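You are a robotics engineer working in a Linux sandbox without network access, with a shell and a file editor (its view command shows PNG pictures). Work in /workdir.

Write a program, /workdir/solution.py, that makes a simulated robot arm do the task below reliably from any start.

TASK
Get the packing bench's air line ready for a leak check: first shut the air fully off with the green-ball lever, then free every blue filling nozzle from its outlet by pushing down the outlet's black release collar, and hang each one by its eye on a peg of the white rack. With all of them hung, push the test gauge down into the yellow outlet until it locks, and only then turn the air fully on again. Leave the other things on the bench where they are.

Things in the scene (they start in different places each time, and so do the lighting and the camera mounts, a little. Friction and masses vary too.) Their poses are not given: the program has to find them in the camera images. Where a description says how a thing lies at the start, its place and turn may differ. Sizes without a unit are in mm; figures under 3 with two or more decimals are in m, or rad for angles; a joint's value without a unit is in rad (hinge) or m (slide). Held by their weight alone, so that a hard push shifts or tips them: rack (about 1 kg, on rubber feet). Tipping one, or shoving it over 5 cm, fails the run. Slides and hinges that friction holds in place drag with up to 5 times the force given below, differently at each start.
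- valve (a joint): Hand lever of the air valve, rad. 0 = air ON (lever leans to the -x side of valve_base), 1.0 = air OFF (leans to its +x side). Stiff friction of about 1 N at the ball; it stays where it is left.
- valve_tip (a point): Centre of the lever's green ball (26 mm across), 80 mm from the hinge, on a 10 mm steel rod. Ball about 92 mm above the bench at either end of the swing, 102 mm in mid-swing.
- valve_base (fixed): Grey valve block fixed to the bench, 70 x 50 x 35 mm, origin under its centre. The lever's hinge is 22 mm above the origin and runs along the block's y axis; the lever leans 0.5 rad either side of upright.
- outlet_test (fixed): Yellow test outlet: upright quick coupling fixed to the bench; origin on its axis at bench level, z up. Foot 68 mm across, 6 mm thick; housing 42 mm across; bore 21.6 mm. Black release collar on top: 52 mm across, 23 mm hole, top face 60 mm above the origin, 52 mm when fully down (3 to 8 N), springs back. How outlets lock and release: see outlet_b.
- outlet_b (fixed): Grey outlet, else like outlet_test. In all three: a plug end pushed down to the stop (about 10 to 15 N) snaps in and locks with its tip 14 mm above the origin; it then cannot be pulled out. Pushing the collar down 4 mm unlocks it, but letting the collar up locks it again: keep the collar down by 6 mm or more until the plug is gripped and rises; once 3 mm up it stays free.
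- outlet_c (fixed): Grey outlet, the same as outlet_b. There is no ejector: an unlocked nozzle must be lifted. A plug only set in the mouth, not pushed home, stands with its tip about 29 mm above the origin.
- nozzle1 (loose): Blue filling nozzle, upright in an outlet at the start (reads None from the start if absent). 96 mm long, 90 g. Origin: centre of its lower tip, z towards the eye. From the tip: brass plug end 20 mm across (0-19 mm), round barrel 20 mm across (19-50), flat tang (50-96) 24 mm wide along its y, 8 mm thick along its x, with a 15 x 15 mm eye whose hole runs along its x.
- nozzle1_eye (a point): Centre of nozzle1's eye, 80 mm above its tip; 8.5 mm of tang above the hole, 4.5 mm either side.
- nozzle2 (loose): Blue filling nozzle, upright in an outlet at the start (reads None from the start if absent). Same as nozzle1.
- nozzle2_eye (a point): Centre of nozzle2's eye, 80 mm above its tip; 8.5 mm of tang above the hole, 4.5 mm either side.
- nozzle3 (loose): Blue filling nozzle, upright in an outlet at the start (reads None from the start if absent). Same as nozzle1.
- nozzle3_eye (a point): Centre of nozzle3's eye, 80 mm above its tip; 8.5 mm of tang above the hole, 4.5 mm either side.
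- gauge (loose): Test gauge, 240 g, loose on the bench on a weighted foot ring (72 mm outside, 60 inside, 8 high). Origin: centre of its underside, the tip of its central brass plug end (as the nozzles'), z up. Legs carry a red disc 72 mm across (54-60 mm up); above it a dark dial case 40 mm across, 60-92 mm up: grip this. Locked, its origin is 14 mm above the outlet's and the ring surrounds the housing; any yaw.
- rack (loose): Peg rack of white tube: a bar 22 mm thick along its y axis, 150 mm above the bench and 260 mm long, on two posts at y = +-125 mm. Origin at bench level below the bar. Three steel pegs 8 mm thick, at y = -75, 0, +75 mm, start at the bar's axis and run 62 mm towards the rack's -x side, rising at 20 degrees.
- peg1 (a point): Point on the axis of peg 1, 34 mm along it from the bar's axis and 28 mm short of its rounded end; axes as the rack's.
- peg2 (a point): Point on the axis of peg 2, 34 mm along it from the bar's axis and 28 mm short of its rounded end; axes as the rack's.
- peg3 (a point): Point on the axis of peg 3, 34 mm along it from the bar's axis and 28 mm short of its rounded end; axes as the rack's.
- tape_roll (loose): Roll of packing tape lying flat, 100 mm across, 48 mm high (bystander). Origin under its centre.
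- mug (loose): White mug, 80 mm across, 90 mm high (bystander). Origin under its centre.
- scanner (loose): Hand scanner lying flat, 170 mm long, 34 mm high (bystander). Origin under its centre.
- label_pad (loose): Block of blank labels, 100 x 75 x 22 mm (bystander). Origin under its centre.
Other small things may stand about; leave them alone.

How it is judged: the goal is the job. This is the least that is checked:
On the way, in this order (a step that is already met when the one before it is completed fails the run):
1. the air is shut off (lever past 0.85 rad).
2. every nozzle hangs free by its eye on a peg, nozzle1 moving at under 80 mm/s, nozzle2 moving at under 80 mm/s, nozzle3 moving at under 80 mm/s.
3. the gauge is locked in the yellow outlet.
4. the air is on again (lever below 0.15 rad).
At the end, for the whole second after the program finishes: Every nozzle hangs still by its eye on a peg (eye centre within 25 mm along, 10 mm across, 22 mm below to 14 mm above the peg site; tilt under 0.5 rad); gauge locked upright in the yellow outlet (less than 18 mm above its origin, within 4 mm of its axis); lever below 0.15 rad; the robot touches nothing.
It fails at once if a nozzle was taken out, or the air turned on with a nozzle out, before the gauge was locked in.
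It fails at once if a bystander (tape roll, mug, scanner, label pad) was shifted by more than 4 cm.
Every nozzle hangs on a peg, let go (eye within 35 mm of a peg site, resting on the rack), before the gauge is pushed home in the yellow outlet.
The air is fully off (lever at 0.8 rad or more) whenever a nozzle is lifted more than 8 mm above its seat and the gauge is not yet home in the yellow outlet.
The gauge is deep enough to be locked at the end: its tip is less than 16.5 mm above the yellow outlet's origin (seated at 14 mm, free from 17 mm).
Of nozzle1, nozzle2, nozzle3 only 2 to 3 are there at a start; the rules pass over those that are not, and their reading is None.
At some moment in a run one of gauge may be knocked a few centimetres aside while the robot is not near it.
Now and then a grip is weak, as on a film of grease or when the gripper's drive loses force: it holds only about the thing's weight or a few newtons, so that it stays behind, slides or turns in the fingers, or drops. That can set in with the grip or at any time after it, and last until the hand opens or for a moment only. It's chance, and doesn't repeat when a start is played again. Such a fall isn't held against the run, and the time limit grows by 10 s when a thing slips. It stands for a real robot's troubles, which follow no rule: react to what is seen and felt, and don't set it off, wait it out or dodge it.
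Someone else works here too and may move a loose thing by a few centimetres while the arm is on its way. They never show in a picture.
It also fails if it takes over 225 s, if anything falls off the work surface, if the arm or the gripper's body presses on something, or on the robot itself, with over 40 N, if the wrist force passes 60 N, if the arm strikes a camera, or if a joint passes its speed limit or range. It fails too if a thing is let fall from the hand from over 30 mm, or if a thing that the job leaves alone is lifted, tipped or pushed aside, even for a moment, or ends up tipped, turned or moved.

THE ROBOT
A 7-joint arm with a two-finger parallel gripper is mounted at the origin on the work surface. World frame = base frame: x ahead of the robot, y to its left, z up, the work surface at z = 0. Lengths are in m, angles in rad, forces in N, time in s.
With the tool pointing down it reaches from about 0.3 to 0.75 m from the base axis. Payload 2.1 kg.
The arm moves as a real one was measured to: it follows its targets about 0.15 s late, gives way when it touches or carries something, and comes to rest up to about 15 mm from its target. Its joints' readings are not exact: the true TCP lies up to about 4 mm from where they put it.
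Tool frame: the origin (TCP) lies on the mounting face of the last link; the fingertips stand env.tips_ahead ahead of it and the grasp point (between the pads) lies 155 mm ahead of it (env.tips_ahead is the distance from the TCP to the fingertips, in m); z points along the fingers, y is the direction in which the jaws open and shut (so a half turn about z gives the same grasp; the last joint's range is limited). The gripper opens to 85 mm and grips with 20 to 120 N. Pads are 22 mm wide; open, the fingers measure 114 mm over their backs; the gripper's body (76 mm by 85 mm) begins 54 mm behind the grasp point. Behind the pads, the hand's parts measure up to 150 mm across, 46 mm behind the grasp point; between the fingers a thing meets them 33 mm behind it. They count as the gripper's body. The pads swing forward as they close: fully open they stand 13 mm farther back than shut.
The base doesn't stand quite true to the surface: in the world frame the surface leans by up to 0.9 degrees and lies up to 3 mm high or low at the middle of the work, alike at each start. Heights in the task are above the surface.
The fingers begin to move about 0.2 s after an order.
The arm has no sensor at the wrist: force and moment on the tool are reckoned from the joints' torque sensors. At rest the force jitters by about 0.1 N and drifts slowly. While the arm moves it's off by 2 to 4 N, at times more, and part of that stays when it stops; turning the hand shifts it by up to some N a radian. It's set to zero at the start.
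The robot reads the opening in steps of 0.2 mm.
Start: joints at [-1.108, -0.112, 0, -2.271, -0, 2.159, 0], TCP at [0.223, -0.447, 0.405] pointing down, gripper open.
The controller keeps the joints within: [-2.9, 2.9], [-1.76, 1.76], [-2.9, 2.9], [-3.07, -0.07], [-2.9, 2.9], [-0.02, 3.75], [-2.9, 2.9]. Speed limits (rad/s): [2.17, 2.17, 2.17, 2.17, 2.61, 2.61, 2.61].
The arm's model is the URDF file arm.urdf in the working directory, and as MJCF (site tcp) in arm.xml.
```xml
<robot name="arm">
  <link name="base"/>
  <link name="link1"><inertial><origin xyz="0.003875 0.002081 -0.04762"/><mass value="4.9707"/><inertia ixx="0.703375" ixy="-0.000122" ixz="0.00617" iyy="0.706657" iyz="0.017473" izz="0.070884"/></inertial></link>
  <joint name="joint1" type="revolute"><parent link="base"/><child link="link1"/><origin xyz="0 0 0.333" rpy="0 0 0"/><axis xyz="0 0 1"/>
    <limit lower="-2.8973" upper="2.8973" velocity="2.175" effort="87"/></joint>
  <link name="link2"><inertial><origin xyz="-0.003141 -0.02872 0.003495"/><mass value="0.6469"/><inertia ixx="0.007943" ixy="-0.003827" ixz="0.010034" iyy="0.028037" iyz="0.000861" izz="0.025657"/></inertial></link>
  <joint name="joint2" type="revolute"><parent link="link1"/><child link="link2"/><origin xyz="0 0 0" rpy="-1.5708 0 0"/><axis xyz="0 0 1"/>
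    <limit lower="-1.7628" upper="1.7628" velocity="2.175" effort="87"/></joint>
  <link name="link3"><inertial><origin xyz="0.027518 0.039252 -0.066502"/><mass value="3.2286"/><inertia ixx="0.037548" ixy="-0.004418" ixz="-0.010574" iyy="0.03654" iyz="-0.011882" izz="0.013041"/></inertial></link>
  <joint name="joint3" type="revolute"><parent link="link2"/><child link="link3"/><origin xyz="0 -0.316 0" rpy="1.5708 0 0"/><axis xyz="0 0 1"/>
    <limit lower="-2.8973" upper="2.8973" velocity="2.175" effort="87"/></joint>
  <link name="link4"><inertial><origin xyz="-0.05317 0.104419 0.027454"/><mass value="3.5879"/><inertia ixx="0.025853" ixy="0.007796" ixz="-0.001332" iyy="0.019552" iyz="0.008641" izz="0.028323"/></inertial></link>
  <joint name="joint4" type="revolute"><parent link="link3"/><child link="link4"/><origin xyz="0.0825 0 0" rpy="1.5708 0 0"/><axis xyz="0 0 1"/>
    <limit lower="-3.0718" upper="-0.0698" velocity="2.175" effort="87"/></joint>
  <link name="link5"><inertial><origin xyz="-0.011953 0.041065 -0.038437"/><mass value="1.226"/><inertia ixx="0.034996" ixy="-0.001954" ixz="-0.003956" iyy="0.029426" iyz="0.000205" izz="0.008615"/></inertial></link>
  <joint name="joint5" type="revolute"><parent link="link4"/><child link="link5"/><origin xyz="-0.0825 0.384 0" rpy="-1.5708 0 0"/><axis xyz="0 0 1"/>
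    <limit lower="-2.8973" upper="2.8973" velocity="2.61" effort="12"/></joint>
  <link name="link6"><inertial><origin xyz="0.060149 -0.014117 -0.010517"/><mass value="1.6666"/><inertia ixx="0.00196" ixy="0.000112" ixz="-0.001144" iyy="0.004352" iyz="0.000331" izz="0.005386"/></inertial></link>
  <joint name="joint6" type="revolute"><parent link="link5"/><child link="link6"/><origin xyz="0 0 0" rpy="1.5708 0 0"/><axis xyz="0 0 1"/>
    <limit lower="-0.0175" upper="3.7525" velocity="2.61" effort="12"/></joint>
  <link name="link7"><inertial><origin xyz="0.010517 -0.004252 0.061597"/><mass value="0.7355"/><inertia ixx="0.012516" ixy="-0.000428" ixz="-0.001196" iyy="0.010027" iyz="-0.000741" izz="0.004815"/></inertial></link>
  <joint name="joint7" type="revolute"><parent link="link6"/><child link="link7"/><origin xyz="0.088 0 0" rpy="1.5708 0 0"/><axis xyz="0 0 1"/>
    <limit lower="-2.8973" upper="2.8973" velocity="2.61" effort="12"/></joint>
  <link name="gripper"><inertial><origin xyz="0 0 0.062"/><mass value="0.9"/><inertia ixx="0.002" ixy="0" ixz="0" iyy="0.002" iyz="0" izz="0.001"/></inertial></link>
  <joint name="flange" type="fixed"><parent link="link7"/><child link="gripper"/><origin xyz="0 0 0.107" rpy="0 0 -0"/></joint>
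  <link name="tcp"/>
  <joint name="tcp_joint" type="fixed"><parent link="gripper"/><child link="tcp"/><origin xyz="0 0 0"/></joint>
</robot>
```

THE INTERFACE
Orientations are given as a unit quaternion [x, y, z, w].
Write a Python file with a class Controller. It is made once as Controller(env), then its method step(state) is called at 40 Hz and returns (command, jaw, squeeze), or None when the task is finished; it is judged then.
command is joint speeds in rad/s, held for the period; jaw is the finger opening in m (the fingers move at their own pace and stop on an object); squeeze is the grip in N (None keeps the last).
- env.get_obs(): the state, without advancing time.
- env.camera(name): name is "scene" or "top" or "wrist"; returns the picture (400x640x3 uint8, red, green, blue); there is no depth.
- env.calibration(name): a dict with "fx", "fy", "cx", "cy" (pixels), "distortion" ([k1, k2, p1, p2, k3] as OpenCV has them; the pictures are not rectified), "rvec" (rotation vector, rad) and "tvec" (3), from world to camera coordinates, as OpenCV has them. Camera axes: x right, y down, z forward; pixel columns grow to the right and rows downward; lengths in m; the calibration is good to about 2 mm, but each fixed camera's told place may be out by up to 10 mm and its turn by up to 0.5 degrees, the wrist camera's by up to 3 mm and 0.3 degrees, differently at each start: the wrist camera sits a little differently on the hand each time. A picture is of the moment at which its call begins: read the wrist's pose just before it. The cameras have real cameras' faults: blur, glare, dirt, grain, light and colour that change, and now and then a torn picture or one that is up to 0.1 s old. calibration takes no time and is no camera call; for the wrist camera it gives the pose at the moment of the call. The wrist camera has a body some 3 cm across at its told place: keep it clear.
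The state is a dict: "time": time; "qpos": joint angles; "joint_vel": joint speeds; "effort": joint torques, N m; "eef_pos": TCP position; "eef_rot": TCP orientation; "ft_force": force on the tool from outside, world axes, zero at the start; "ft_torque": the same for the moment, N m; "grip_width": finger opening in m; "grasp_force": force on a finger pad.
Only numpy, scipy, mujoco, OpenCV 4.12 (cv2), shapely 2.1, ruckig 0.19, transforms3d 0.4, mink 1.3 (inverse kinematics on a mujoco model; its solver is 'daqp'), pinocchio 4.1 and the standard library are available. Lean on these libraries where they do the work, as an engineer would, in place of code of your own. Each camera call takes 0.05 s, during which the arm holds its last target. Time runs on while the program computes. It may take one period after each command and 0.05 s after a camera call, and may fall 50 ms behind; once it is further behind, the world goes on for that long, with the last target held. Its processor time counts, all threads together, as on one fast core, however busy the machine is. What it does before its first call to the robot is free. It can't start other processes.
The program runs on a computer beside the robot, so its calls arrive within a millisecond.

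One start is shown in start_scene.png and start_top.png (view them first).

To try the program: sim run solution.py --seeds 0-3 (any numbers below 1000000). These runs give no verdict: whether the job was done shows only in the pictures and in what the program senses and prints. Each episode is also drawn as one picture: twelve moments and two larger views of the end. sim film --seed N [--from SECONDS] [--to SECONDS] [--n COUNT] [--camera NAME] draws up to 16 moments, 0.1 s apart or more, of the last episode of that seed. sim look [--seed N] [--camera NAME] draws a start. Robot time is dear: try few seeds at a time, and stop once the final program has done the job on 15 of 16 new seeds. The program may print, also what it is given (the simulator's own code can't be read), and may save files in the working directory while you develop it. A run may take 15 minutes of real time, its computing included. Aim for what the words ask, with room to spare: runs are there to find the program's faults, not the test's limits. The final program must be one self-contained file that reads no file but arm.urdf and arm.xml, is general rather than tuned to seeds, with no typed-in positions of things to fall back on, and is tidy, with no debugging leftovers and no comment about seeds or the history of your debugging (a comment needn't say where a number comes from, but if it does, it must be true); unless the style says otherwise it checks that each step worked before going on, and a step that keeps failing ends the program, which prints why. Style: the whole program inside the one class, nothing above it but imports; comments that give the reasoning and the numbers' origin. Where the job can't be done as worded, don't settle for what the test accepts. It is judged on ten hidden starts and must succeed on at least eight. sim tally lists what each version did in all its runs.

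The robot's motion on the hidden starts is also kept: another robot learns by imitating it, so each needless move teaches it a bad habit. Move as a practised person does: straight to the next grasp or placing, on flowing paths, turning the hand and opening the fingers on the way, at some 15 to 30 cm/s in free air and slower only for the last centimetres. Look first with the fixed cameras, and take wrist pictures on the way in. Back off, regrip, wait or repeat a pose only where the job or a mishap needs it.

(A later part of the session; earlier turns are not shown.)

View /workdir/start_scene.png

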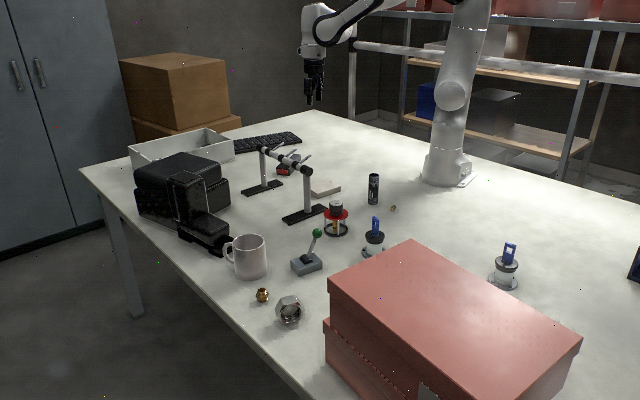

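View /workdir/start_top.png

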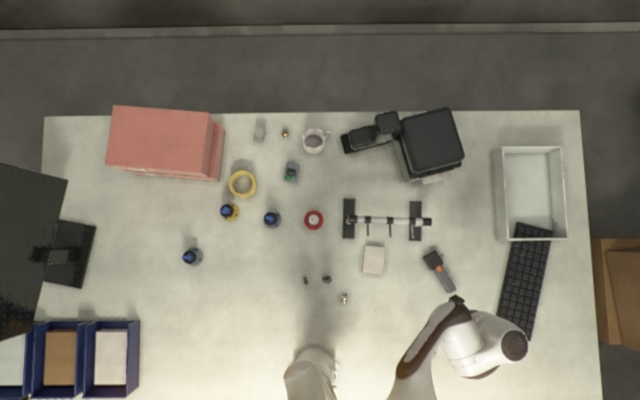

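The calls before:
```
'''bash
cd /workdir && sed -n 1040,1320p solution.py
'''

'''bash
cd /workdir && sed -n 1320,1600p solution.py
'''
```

```text

    def hand_shape(self):
        """The fingers in the tool frame, matched to wrist pictures; the pads swing on 57.5 mm links."""
        half = self.state['grip_width'] * 500
        tip = 116.2 + np.sqrt(57.5 ** 2 - (half - 5.7) ** 2)
        parts = [(self.HIDE, self.box((-38, 38), (-18, 18), (60, 74)))]
        for side in (-1, 1):
            def link(*pins):
                return self.HIDE, np.vstack([self.box((-x, x), (side * (y - 5), side * (y + 5)), (z - 6, z + 6))
                                             for x, y, z in pins])
            parts += [(self.DARK, self.box((-8.8, 11), (side * (half + .15), side * (half + 7.5)), (tip - 37, tip))),
                      link((7, half + 10, tip - 11), (14, half + 10, tip - 45)),
                      link((14, half + 6, tip - 45), (14, half + 27, tip - 50)),
                      link((19.5, half + 6.5, tip - 52), (19.5, 13.2, 71.7)),
                      link((14, half + 27, tip - 50), (14, 61 + half / 7, 85 - half / 2))]
        return parts

    # ---------------------------------------------------------------- pictures

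    def make_view(self, image, calibration):
        c = calibration
        K = np.array([[c['fx'], 0, c['cx']], [0, c['fy'], c['cy']], [0, 0, 1]])
        if np.any(c['distortion']):
            image = cv2.undistort(image, K, np.asarray(c['distortion']))
        # Most of a picture is the pale bench, so its colour sets exposure and white balance.
        bench = np.percentile(image[:300:6, ::6].reshape(-1, 3), 70, axis=0).clip(1)
        return Record(image=image, K=K, R=Rotation.from_rotvec(c['rvec']).as_matrix(), t=np.array(c['tvec']),
                      bench=bench, tints={}, mask=np.zeros(image.shape[:2], np.uint8))

    def wrist_view(self, bare=False):
        """A wrist picture with the corrected camera pose; the hand and, unless bare, its load masked."""
        # The target stands still during the call, so it is sent half that time ahead beforehand.
        self.lead = 0.025
        yield
        calibration = self.env.calibration('wrist')
        R, p = self.tool()
        twist, hand = self.twist(), self.hand_shape()
        view = self.make_view(self.env.camera('wrist'), calibration)
        self.state = self.env.get_obs()
        # The lens errors leave the fingertips' image in place, since the mount was calibrated on it.
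        squint, slant, zoom = self.lens[:3], self.lens[3:5], self.lens[5]
        tip = view.R @ (p + R @ (self.tip + self.mount)) + view.t
        view.K[:2, 2] += np.diag(view.K)[:2] * slant
        view.K[[0, 1], [0, 1]] *= 1 + zoom
        local_R = view.R @ R @ Rotation.from_rotvec(squint).as_matrix().T
        local_t = tip + tip[2] * np.r_[-slant, zoom] - local_R @ self.tip
        view.from_tool = Record(**{**vars(view), 'R': local_R, 't': local_t})
        view.R, view.t = local_R @ R.T, local_t - local_R @ R.T @ p
        view.tool_R, view.tip, view.twist, view.hand = R, p + R @ self.tip, twist, hand
        # Seen from the camera, a held nozzle's edges lie right beside the fingers.
        cover = [] if bare and self.held.shape is self.NOZZLE else [part for _, part in hand]
        if self.held and not bare:
            shape = self.GAUGE_BULK if self.held.shape is self.HELD_GAUGE else self.held.shape
            cover += [part @ self.held.R.T + self.held.p for _, part in shape]
        for part in cover:
            cv2.fillConvexPoly(view.mask, cv2.convexHull(np.rint(self.project(view.from_tool, part)).astype(np.int32)), 1)
        return view

    def tint(self, view, paint):
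        weights = self.TINT[paint]
        if weights not in view.tints:
            mixed = cv2.transform(view.image.astype(np.float32), (weights / view.bench)[None])
            view.tints[weights] = cv2.GaussianBlur(mixed, (0, 0), 1.)
        return view.tints[weights]

    @staticmethod
    def project(view, points):
        scaled = (points @ view.R.T + view.t) @ view.K.T
        return scaled[..., :2] / np.maximum(scaled[..., 2:], 0.01)

    @staticmethod
    def sample(image, pixels):
        return cv2.remap(image, pixels.astype(np.float32), None, cv2.INTER_CUBIC, borderMode=cv2.BORDER_REPLICATE)

    def outline(self, view, shape, R, p, step=3):
        """Points of the shape's visible outline, with their outward normals in the picture and paints."""
        labels, rows = np.zeros_like(view.mask), []
        camera = R.T @ (-view.R.T @ view.t - p)
        for paint, part in sorted(shape, key=lambda item: -np.linalg.norm(item[1].mean(0) - camera)):
            pixels = self.project(view, part @ R.T + p).clip(-3000, 3000)
            a = cv2.convexHull(pixels.astype(np.float32), returnPoints=False)[:, 0]
            cv2.fillConvexPoly(labels, np.rint(pixels[a] * 8).astype(np.int32), paint, shift=3)
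            if paint != self.HIDE:
                b = np.roll(a, -1)
                side = pixels[b] - pixels[a]
                length = np.hypot(*side.T) + 1e-9
                end = np.cumsum(length)
                along = np.arange(step / 2, min(end[-1], 1500), step)
                i = np.searchsorted(end, along)
                left = ((end[i] - along) / length[i])[:, None]
                rows.append(np.c_[part[a[i]] * left + part[b[i]] * (1 - left),
                                  side[i, ::-1] * (1, -1) / length[i, None], np.full(len(i), paint)])
        labels[view.mask > 0] = self.HIDE
        labels[:3] = labels[-3:] = labels[:, :3] = labels[:, -3:] = self.HIDE
        rows = np.vstack(rows)
        points, normals, paints = rows[:, :3], rows[:, 3:5], rows[:, 5].astype(int)
        pixels = self.project(view, points @ R.T + p)

        def label(offset):
            x, y = np.rint(pixels + offset * normals).astype(int).T
            return labels[y.clip(0, labels.shape[0] - 1), x.clip(0, labels.shape[1] - 1)]
        keep = label(-1.5) == paints
        dark = (self.DARK, self.STEEL)
        for beyond in (label(1.5), label(3.5)):
            keep &= (beyond != paints) & (beyond != self.HIDE) & ~(np.isin(beyond, dark) & np.isin(paints, dark))
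            keep &= (paints != self.WHITE) | (beyond == self.DARK)  # white only shows against black
        return points[keep], normals[keep], paints[keep]

    def edges(self, view, pixels, normals, paints, reach):
        """Offset along each normal to the steepest fall of its paint's tint, and that fall's size."""
        offsets = np.arange(-reach - 1, reach + 1.1, 0.5)
        lines = pixels[:, None] + offsets[:, None] * normals[:, None]
        profile = np.zeros(lines.shape[:2])
        for paint in set(paints):
            profile[paints == paint] = self.sample(self.tint(view, paint), lines[paints == paint])
        fall, offsets, row = profile[:, :-2] - profile[:, 2:], offsets[1:-1], np.arange(len(pixels))
        peaks = fall[:, 1:-1] * ((fall[:, 1:-1] >= fall[:, :-2]) & (fall[:, 1:-1] >= fall[:, 2:]))
        i = np.argmax(peaks * np.exp(-0.5 * (offsets[1:-1] / reach) ** 2), axis=1) + 1
        a, b, c = fall[row, i - 1], fall[row, i], fall[row, i + 1]
        shift = np.clip(0.25 * (a - c) / np.minimum(a - 2 * b + c, -1e-9), -0.25, 0.25)
        return offsets[i] + shift, peaks[row, i - 1].clip(0)

    def fit(self, view, shape, R, p, spread, reaches=(8, 5, 3, 2.5)):
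        """Pull a shape's outline onto the picture's edges, within about spread of the given pose."""
        moved, prior = np.zeros(6), np.diag(1 / np.square(spread))
        for n, reach in enumerate(reaches):
            points, normals, paints = self.outline(view, shape, R, p)
            if len(points) < 20:
                return None
            pixels = self.project(view, points @ R.T + p)
            offset, fall = self.edges(view, pixels, normals, paints, reach)
            found = pixels + offset[:, None] * normals
            trust = fall ** 2 / (fall ** 2 + 0.012 ** 2)
            for _ in range(3):
                arms = points @ R.T
                pixels = self.project(view, arms + p)
                miss = ((found - pixels) * normals).sum(1)
                depth = (arms + p) @ view.R[2] + view.t[2]
                slope = np.c_[normals * np.diag(view.K)[:2], ((view.K[:2, 2] - pixels) * normals).sum(1)]
                slope = slope / depth[:, None] @ view.R
                J = np.c_[slope, np.cross(arms, slope)]
                weight = trust / (1 + (4 * miss / reach) ** 2)
                information = J.T @ (weight[:, None] * J)
                change = np.linalg.solve(information + prior, J.T @ (weight * miss) - prior @ moved)
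                moved += change
                p, R = p + change[:3], Rotation.from_rotvec(change[3:]).as_matrix() @ R
            if n % 2:
                yield
        hit = trust * (np.abs(miss) < 1.2)
        return Record(R=R, p=p, information=information, pull=prior @ moved, good=hit.mean(),
                      by_paint={paint: hit[paints == paint].mean() for paint in set(paints)},
                      centre=(points @ R.T + p).mean(0), pixels=pixels, hit=hit)

    def search(self, view, shape, poses, span):
        """Slide each pose's outline up to span pixels; returns the best pose, shifted level to match."""
        span, slopes, best = int(span / 2), {}, (None, None, -1)
        for n, (R, p) in enumerate(poses):
            points, normals, paints = self.outline(view, shape, R, p, step=6)
            if len(points) < 10:
                continue
            points = points @ R.T + p
            score = np.zeros((2 * span + 1, 2 * span + 1), np.float32)
            for paint in set(paints):
                if paint not in slopes:
                    small = cv2.pyrDown(self.tint(view, paint))
                    gx, gy = (cv2.Sobel(small, -1, *axis, scale=-1 / 8) for axis in ((1, 0), (0, 1)))
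                    scale = (view.mask[::2, ::2] == 0) / (cv2.magnitude(gx, gy) + 0.015)
                    slopes[paint] = np.pad([gx * scale, gy * scale], ((0, 0), (span, span), (span, span)))
                # Colours say more than light and dark do, which every shadow has.
                mine = paints == paint
                weight = (2 if paint >= self.SLATE else 1) / (mine.sum() + 10)
                pixels = np.rint(self.project(view, points[mine]) / 2).astype(int)
                for (x, y), (nx, ny) in zip(pixels, (normals[mine] * weight).tolist()):
                    gx, gy = slopes[paint][:, y:y + 2 * span + 1, x:x + 2 * span + 1]
                    score += nx * gx + ny * gy
            if score.max() > best[2]:
                y, x = np.unravel_index(score.argmax(), score.shape)
                centre = points.mean(0)
                pixel = self.project(view, centre) + 2 * (np.array([x, y]) - span)
                best = R, p + self.on_level(view, pixel, centre[2]) - centre, score.max()
            if n % 3 == 2:
                yield
        return best[:2]

    @staticmethod
    def on_level(view, pixel, height):
        camera, ray = -view.R.T @ view.t, view.R.T @ np.linalg.solve(view.K, [*pixel, 1])
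        return camera + ray * (height - camera[2]) / ray[2]

    def find_camera_mount(self):
        """The wrist camera's told place is up to 3 mm out; the open pads show by how much."""
        for _ in range(self.TRIES):
            view = yield from self.wrist_view()
            view.mask[:] = 0
            fit = yield from self.fit(view.from_tool, view.hand, np.eye(3), np.zeros(3),
                                      [0.003] * 3 + [1e-5] * 3, (10, 6, 3, 2.5))
            if fit and fit.good > 0.45:
                self.mount = fit.p
                return
        self.say('the wrist camera does not show the pads well: keeping to its told place')

    # ---------------------------------------------------------------- checks by the wrist camera

    def check_hold(self):
        """Measure where the held thing sits in the hand. Returns how far it has shifted, if it is seen at all."""
        held = self.held
        for _ in range(3):
            view = (yield from self.wrist_view(bare=True)).from_tool
            if held.shape is self.NOZZLE:
                point, (R, p) = self.EYE, self.slid_pose(view, held.R, held.p)
                if np.linalg.norm(p - held.p) > 0.003:
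                    yield
                    R, p = self.slid_pose(view, R, p)
                fit = yield from self.fit(view, held.shape, R, p, (.0007, .0015, .0007, .02, .01, .01), (4, 2.5))
            else:
                point = np.zeros(3)
                fit = yield from self.fit(view, held.shape, held.R, held.p, (.003, .002, .004, .01, .03, .001),
                                          (12, 6, 3, 2.5))
            if fit and fit.good > 0.2:
                shift = fit.p + fit.R @ point - held.p - held.R @ point
                held.R, held.p = fit.R, fit.p
                return np.linalg.norm(shift)
        return np.inf

    def slid_pose(self, view, R, p):
        """The nozzle's slide along itself and turn between the pads that best explain its cross edges."""
        points, normals, paints = self.outline(view, self.NOZZLE, R, p, step=5)
        cross = np.abs(normals[:, 1]) > 0.5
        pads, slides = self.tip - (0, 0, 0.015), np.arange(-0.0075, 0.04, 0.0015)
        turns = Rotation.from_euler('y', np.arange(-0.6, 0.61, 0.04)).as_matrix()
        slid = (points[cross] @ R.T + p - pads - slides[:, None, None] * R[:, 2]).reshape(-1, 3)
        pixels = self.project(view, slid @ turns.transpose(0, 2, 1) + pads).astype(np.float32)
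        pixels = pixels.reshape(len(turns) * len(slides), -1, 2)
        score = np.zeros(len(pixels))
        for paint in set(paints[cross]):
            slope = cv2.Sobel(cv2.GaussianBlur(self.tint(view, paint), (0, 0), 1.2), -1, 0, 1, scale=-1 / 8)
            mine = paints[cross] == paint
            met = cv2.remap(slope, pixels[:, mine], None, cv2.INTER_LINEAR)
            score += met / (np.abs(met) + 0.01) @ normals[cross][mine, 1]
        turn, slide = divmod(score.argmax(), len(slides))
        return turns[turn] @ R, pads + turns[turn] @ (p - pads - slides[slide] * R[:, 2])

    def threaded(self):
        """Whether the peg's grey end covers part of the blue tang; the camera looks at it from that side."""
        view = (yield from self.wrist_view(bare=True)).from_tool
        R, p = self.slid_pose(view, self.held.R, self.held.p)
        face = self.box((-4,), np.linspace(-9, 9, 13), np.linspace(54, 72, 10))
        blue = self.sample(self.tint(view, self.BLUE), self.project(view, face @ R.T + p)[None])
        return np.mean(blue < 0.45 * np.percentile(blue, 85)) > 0.17

    def rack_moved(self, peg):
        """Whether two pictures running put the rack's feet, which stay in view, over 8 mm out of place."""
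        rack, feet, end = self.rack, self.FEET + self.hung_covers(65), np.array([-0.058, peg, 0])
        for _ in range(2):
            view = yield from self.wrist_view()
            R, p = yield from self.search(view, feet, [(self.turn(yaw) @ rack.R, rack.p) for yaw in (0, -.1, .1)], 70)
            fit = R is not None and (yield from self.fit(view, feet, R, p, (.01, .01, 1e-4, 1e-4, 1e-4, .1), (5, 2.5)))
            if not fit or fit.good < 0.4 or np.linalg.norm(fit.p + fit.R @ end - rack.p - rack.R @ end) < 0.008:
                return False
        return True

    def hangs_on(self, peg):
        R = self.rack.R @ self.turn(0, 0.1)
        poses = [(R, self.peg_point(peg, along) - (0, 0, 0.003) - R @ self.EYE) for along in (0.018, 0.034)]
        view = yield from self.wrist_view()
        R, p = yield from self.search(view, self.NOZZLE, poses, 24)
        fit = R is not None and (yield from self.fit(view, self.NOZZLE, R, p, [.004] * 3 + [.1] * 3))
        return bool(fit) and fit.by_paint.get(self.BLUE, 0) > 0.35

    # ---------------------------------------------------------------- where things are

    def add_thing(self, name, place, yaw, yaw_spread, height, **more):
        """Enter a thing in the Kalman filter.

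        The state starts with what all share: the wrist camera's turn (3), principal point (2) and
        focal length (1), the bench's height and lean (3), and the top camera's shift (2). Each thing
        adds its place and turn (6) and the error of its apparent size (1), which a single picture
        mistakes for distance.
        """
        if not self.things:
            self.covariance = np.diag(np.square([.004, .004, .004, .008, .008, .005, .003, .009, .009, .012, .012]))
```

```text
            self.covariance = np.diag(np.square([.004, .004, .004, .008, .008, .005, .003, .009, .009, .012, .012]))
            self.bench = np.zeros(5)
        n = len(self.covariance)
        link = np.zeros((7, 5))
        link[2, :3] = 1, place[1], 0.5 - place[0]
        link[3, 1] = link[4, 2] = link[0, 3] = link[1, 4] = 1
        grow = np.vstack([np.eye(n), np.zeros((7, n))])
        grow[n:, 6:11] = link
        self.covariance = grow @ self.covariance @ grow.T
        self.covariance[n:, n:] += np.diag(np.square([.006, .006, .0012, .003, .003, yaw_spread, .008]))
        thing = Record(name=name, R=self.turn(yaw), p=np.r_[place[:2], 0], size=0., height=height, seen=False,
                       index=slice(n, n + 7))
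        vars(thing).update(more)
        self.correct(thing, link @ self.bench)
        self.things.append(thing)
        return thing

    @staticmethod
    def correct(thing, change):
        thing.p = thing.p + change[:3]
        thing.R = Rotation.from_rotvec(change[3:6]).as_matrix() @ thing.R
        thing.size += change[6]

    def bench_height(self, place):
        return self.bench[:3] @ (1, place[1], 0.5 - place[0])

    def blur(self, thing, place, yaw):
        """Admit new doubt about a thing: the joints' errors change with the pose, and things get moved."""
        self.covariance[thing.index, thing.index] += np.diag(np.square([place, place, min(place, .001), 0, 0, yaw, 0]))

    def in_sight(self, thing):
        """Whether the thing is in the wrist picture above the fingers, or beside them."""
        _, (x, y, z) = self.in_tool(thing.R, thing.p + (0, 0, thing.height))
        ahead, aside = (x + 0.076) / (z - 0.031), abs(y + 0.01) / (z - 0.031)
        return -0.05 < ahead < 0.5 + 0.35 * aside and aside < (0.9 if thing is self.rack else 0.65)

    def look(self, thing):
        """Take a wrist picture and let it correct the thing's pose; false if it does not show it."""
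        view = yield from self.wrist_view()
        shapes, loose = self.shapes(thing), any(thing is other for other in (self.rack, self.gauge, self.fallen))
        doubt = np.sqrt(np.diag(self.covariance)[thing.index])
        camera = -view.R.T @ view.t
        # A picture may be up to 0.1 s old, which smears what it says along the hand's motion.
        smear = -view.twist[:3] - np.cross(view.twist[3:], thing.p - view.tip)
        reach = max(3 * doubt[:2].max() + 0.1 * np.linalg.norm(smear) + 0.006, 0.05 * loose)
        span = min(reach * view.K[0, 0] / np.linalg.norm(thing.p + (0, 0, thing.height) - camera), 100)
        paints = {paint for paint, _ in shapes[0][0]}
        turned = thing is self.rack or thing is self.fallen or self.BLUE in paints
        yaw_step = 0.06 if thing is self.rack else 0.26
        count = int(min(2.5 * doubt[5], 3.2 if thing is self.fallen else 1.6) / yaw_step) * turned
        poses = [(self.turn(k * yaw_step) @ thing.R, thing.p) for k in range(-count, count + 1)]
        main = next(paint for paint in (self.BLUE, self.YELLOW, self.RED, self.GREEN, self.DARK) if paint in paints)
        fits = []
        for shape, facts in shapes:
            R, p = yield from self.search(view, shape, poses, span)
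            fit = R is not None and (yield from self.fit(view, shape, R, p, [.01, .01, .005, .01, .01, .2 if turned else .001]))
            if fit and fit.good > 0.35 and fit.by_paint.get(main, 0) > 0.45:
                fits.append((fit, facts))
        if not fits:
            if loose:
                self.blur(thing, 0.01, 0.06)
            return False
        fit, facts = max(fits, key=lambda pair: pair[0].good)
        wobbly = thing is self.fallen or facts.get('seat') == self.SEATS[1]  # it leans or rolls, unlike its shape
        self.update(thing, view, fit, smear, 0.003 if wobbly else 0.0003)
        vars(thing).update(facts, seen=True)
        if thing is self.lever and len(thing.sightings) < 5:
            yield from self.sight_valve(view, fit)
        if 'seat' in facts and abs(self.yaw(thing.R) - 0.2) > np.pi / 2 + 0.1:
            thing.R = thing.R @ self.turn(np.pi)  # the same grasp with less turning
        return True

    def sight_valve(self, view, ball):
        """Find the block beside the ball, and from it the lever's direction and angle.

        The block's top is bluish, unlike its shadow, but faintly, so the median of all sightings counts.
        """
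        lever = self.lever
        at, hub = self.ball_at(lever.angle), self.rod((0, -14.3, 23.5), (0, 14.3, 23.5), 12.3)
        shape = [(self.SLATE, self.box((-34, 34), (-23.5, 23.5), (23, 24))), (self.DARK, hub[hub[:, 2] > 0.023]),
                 (self.HIDE, self.rod(0.15 * at + (0, 0, 19), at, 6, 8)), (self.HIDE, self.ball(at, 15))]
        centre = self.on_level(view, self.project(view, ball.p), lever.p[2])
        count = 4 if len(lever.sightings) >= 2 else 7
        turns = [self.turn(lever.yaw + 0.12 * k) for k in range(-count, count + 1)]
        R, p = yield from self.search(view, shape, [(R, centre - R @ at / 1000) for R in turns], 8)
        fit = R is not None and (yield from self.fit(view, shape, R, p, (.005, .005, .002, .005, .005, .1), (5, 3, 2.5)))
        if fit and fit.good > 0.2:
            lever.sightings.append(self.yaw(fit.R))
            lever.yaw = np.median(lever.sightings)
            lever.angle += (self.lever_angle(centre - fit.p) - lever.angle) / len(lever.sightings)

    def update(self, thing, view, fit, smear, play):
        """The Kalman filter's update with a fitted pose."""
        # Neighbouring edge points err together, so each counts for less than one, and the whole
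        # outline may be off by some play.
        seen = np.r_[fit.p - thing.p, Rotation.from_matrix(fit.R @ thing.R.T).as_rotvec()]
        ray = fit.centre + view.R.T @ view.t
        seen[:3] -= thing.size * ray
        information, pull = fit.information / 4, fit.pull / 4
        stale = 0.04 * np.r_[smear, -view.twist[3:]]
        noise = np.diag(np.square([play] * 3 + [7 * play] * 3)) + np.outer(stale, stale)
        noise[:3, :3] += np.outer(ray, ray) * (0.02 if thing is self.lever else 0.004) ** 2
        soften = np.linalg.inv(np.eye(6) + information @ noise)
        information, pull = soften @ information, soften @ (information @ seen + pull)
        J = np.zeros((6, len(self.covariance)))
        J[:, thing.index] = np.c_[np.eye(6), np.r_[ray, 0, 0, 0]]
        J[:, :3] = np.vstack([self.skew(fit.p - view.tip), -np.eye(3)]) @ view.tool_R
        J[:3, 3:6] = view.R.T * (1, 1, -1) * ((fit.centre - view.tip) @ view.R[2])
        for last in (False, True):
            gain = self.covariance @ J.T @ np.linalg.inv(np.eye(6) + information @ J @ self.covariance @ J.T)
            change = gain @ pull
            surprise = change @ np.linalg.solve(self.covariance, change)
            if surprise < 25 or last:
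                break
            # Too far from what was believed: blame the thing, not the camera or the bench.
            self.blur(thing, 0.03, 0.3)
        self.covariance = self.covariance - gain @ information @ J @ self.covariance
        self.covariance = (self.covariance + self.covariance.T) / 2
        self.lens = self.lens + change[:6]
        self.bench = self.bench + change[6:11]
        for other in self.things:
            self.correct(other, change[other.index])

    # ---------------------------------------------------------------- the top camera

    def make_plan_grid(self):
        """A plan of the bench in 3 mm cells, and the part of it in reach ahead of the robot."""
        self.grid = np.stack(np.meshgrid(np.arange(0.15, 0.9, 0.003), np.arange(-0.7, 0.7, 0.003), indexing='ij'), -1)
        radius = np.linalg.norm(self.grid, axis=2)
        self.in_reach = (self.grid[..., 0] > 0.25) & (radius > 0.3) & (radius < 0.74)

    def top_view(self):
        """The median of three top pictures, which drops a torn one, as plans at chosen heights."""
        a, b, c = (self.env.camera('top') for _ in range(3))
        self.state = self.env.get_obs()
        view = self.make_view(np.maximum(np.minimum(a, b), np.minimum(np.maximum(a, b), c)), self.env.calibration('top'))

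        def plan(image, height):
            M = view.K @ np.c_[view.R[:, 1] * 0.003, view.R[:, 0] * 0.003, view.R @ [*self.grid[0, 0], height] + view.t]
            return cv2.warpPerspective(image, M, self.in_reach.shape[::-1], borderMode=cv2.BORDER_REPLICATE,
                                       flags=cv2.INTER_LINEAR | cv2.WARP_INVERSE_MAP)
        bench = np.median(plan(view.image, 0)[self.in_reach][::7], axis=0).clip(1)
        red, green, blue = cv2.split(cv2.GaussianBlur((view.image / bench).astype(np.float32), (0, 0), 0.7))
        return Record(plan=plan, camera=-view.R.T @ view.t, grey=(red + green + blue) / 3, red=(red - green - abs(green - blue) / 2).clip(0),
                      green=green - np.maximum(red, blue), blue=blue - np.maximum(red, green),
                      yellow=(np.minimum(red, green) - blue).clip(0))

    @staticmethod
    def ring(plan, inner, outer):
        """Mean of a plan over a ring (radii in mm) round each cell."""
        k = 3 * np.arange(-(outer // 3), outer // 3 + 1)
        radius = np.hypot(k[:, None], k)
        kernel = ((radius >= inner) & (radius <= outer)).astype(np.float32)
        return cv2.filter2D(plan, -1, kernel / kernel.sum())

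    def beyond(self, place, radius):
        return np.linalg.norm(self.grid - place[:2], axis=2) > radius

    def peak(self, score):
        cell = np.unravel_index(score.argmax(), score.shape)
        return self.grid[cell], score[cell]

    def spot_gauge(self, top):
        red = top.plan(top.red, 0.06)
        score = self.ring(red, 24, 34) - np.maximum(self.ring(red, 0, 14), self.ring(red, 42, 52))
        return self.peak(score * self.in_reach)[0]

    def spot_strayed(self, top, kind):
        """The spot that has gained most of a thing's colour since the start, hung nozzles apart."""
        level = 1.5 * kind.tip[2]
        now, before = (self.ring(view.plan(getattr(view, kind.colour), level), 0, 9) for view in (top, self.first_top))
        before = cv2.dilate(before, np.ones((3, 3))).clip(0) * self.beyond(self.spot_gauge(self.first_top), 0.05)
        score = (now - before) * (self.grid[..., 0] > 0.2)
        for peg in self.hung * (kind is self.FALLEN_NOZZLE):
            for below in (0, 0.07):
                ray = self.peg_point(peg, 0.022) - (0, 0, below) - top.camera
                score *= self.beyond(top.camera + ray * (level - top.camera[2]) / ray[2], 0.025)
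        return self.peak(score)

    def spot_free_place(self):
        """A place with no edge within 60 mm, away from the tall things, and otherwise near the yellow outlet."""
        grey = cv2.blur(self.first_top.plan(self.first_top.grey, 0.02), (3, 3))
        edges = cv2.morphologyEx(grey, cv2.MORPH_GRADIENT, np.ones((3, 3)))
        distance = lambda place: np.linalg.norm(self.grid - place[:2], axis=2)
        cost = cv2.dilate(edges, cv2.getStructuringElement(cv2.MORPH_ELLIPSE, (41, 41))).clip(0.05)
        cost += 0.1 * distance(self.test_outlet.p)
        for thing in self.outlets + [self.lever, self.gauge]:
            cost += (0.15 - distance(thing.p)).clip(0)
        free = self.in_reach & self.beyond(self.rack.p, 0.26) & (np.abs(distance((0, 0)) - 0.53) < 0.09)
        place, _ = self.peak(np.where(free, -cost, -np.inf))
        return np.r_[place, self.bench_height(place)]

    def spot_rack(self, top):
        """Place and yaw at which both feet and the three sleeves are darker than their surroundings."""
        low, high = (np.pad(cv2.blur(top.plan(top.grey, z), (k, k)), 70, 'edge') for z, k in ((0.005, 5), (0.15, 3)))
        rows, columns = self.in_reach.shape
        capped = lambda contrast: contrast / (0.2 + np.abs(contrast))
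        best = 0, None, None
        for yaw in np.arange(-1.2, 1.2, 0.06):  # the pegs must face the robot to be of use
            R = self.turn(yaw)[:2, :2] / 3

            def at(plan, x, y):
                i, j = np.rint(R @ (x, y)).astype(int) + 70
                return plan[i:i + rows:2, j:j + columns:2]
            score = sum(capped(np.minimum(at(low, x, y - 36), at(low, x, y + 36)) - at(low, x, y))
                        for x in (-55, -30, 30, 55) for y in (-125, 125))
            score += sum(capped(at(high, 0, y + aside) - at(high, 0, y)) for y in (-75, 0, 75) for aside in (-24, 24))
            score *= self.in_reach[::2, ::2] / 14
            if score.max() > best[0]:
                best = score.max(), self.grid[::2, ::2][np.unravel_index(score.argmax(), score.shape)], yaw
        if best[0] < 0.3:
            raise self.Failure('the top camera does not show the rack')
        return best[1:]

    def add_outlet(self, name, place):
        # Outlets look 0.8 % smaller than their shape, going by the height at which the fingers meet a collar.
        self.outlets.append(self.add_thing(name, place, 0.2, 0.7, 0.07, size=0.008, full=False,
                                           seat=self.SEATS[0], seats=self.SEATS[:1]))
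        return self.outlets[-1]

    def survey(self):
        top, ring = self.top_view(), self.ring
        self.first_top = top
        place, yaw = self.spot_rack(top)
        self.rack = self.add_thing('rack', place, yaw, 0.07, 0.16)
        self.gauge = self.add_thing('gauge', self.spot_gauge(top), 0, 0.001, 0.06)

        # With the air on, the block lies to one side of the ball: the darkest side.
        green = top.plan(top.green, 0.092)
        ball, _ = self.peak((ring(green, 0, 11) - ring(green.clip(0), 20, 30)) * self.in_reach)
        yaws = np.arange(-1.5, 1.5, 0.1)
        blocks = ball - self.ball_at(0)[0] / 1000 * np.c_[np.cos(yaws), np.sin(yaws)]
        cells = (blocks - self.grid[0, 0])[None, :, ::-1] / 0.003
        best = self.sample(ring(top.plan(top.grey, 0.03), 0, 24), cells).argmin()
        self.lever = self.add_thing('lever', ball, 0, 0.001, 0., angle=0.04, sightings=[])
        self.lever.yaw, self.lever.p[2] = yaws[best], 0.093

        # Outlets are dark discs. The tape roll is yellow too, and its hole looks blue by contrast.
        yellow = top.plan(top.yellow, 0.04)
        tape, _ = self.peak(ring(yellow, 38, 50) - np.maximum(ring(yellow, 0, 24), ring(yellow, 58, 68)))
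        grey = top.plan(top.grey, 0.06)
        dark = (1 - ring(grey, 12, 25) / ring(grey, 36, 50)).clip(0)
        free = self.in_reach & self.beyond(tape, 0.07) & self.beyond(self.gauge.p, 0.05) & self.beyond(blocks[best], 0.05)
        for y in (-0.125, 0, 0.125):
            free &= self.beyond(self.rack.p + y * self.rack.R[:, 1], 0.07)
        yellow = top.plan(top.yellow, 0.015) * self.beyond(tape, 0.06)
        test, _ = self.peak((ring(yellow, 20, 36) - ring(yellow, 46, 58)) * dark * free)
        self.outlets = []
        self.test_outlet = self.add_outlet('yellow outlet', test)

        # Dividing by the collar's contrast keeps a nozzle under a smudge or glare in the running.
        blue, dark = top.plan(top.blue, 0.09), cv2.dilate(dark, np.ones((5, 5)))
        score = ring(blue, 0, 9) - np.maximum(ring(blue.clip(-0.04), 18, 28), ring(blue.clip(0), 42, 54))
        score *= np.minimum(dark / 0.2, 1) / (dark + 0.2) * free
        for n in range(3):
            place, strength = self.peak(score)
            if n == 2 and strength < 0.1:
                break
            score *= self.beyond(place, 0.06)
            outlet = self.test_outlet if np.linalg.norm(place - test) < 0.04 else self.add_outlet('outlet', place)
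            outlet.full, outlet.doubtful = True, n == 2  # there are always two; the wrist camera settles a third
        self.say(f'{len(self.full_outlets())} nozzles seen')
```

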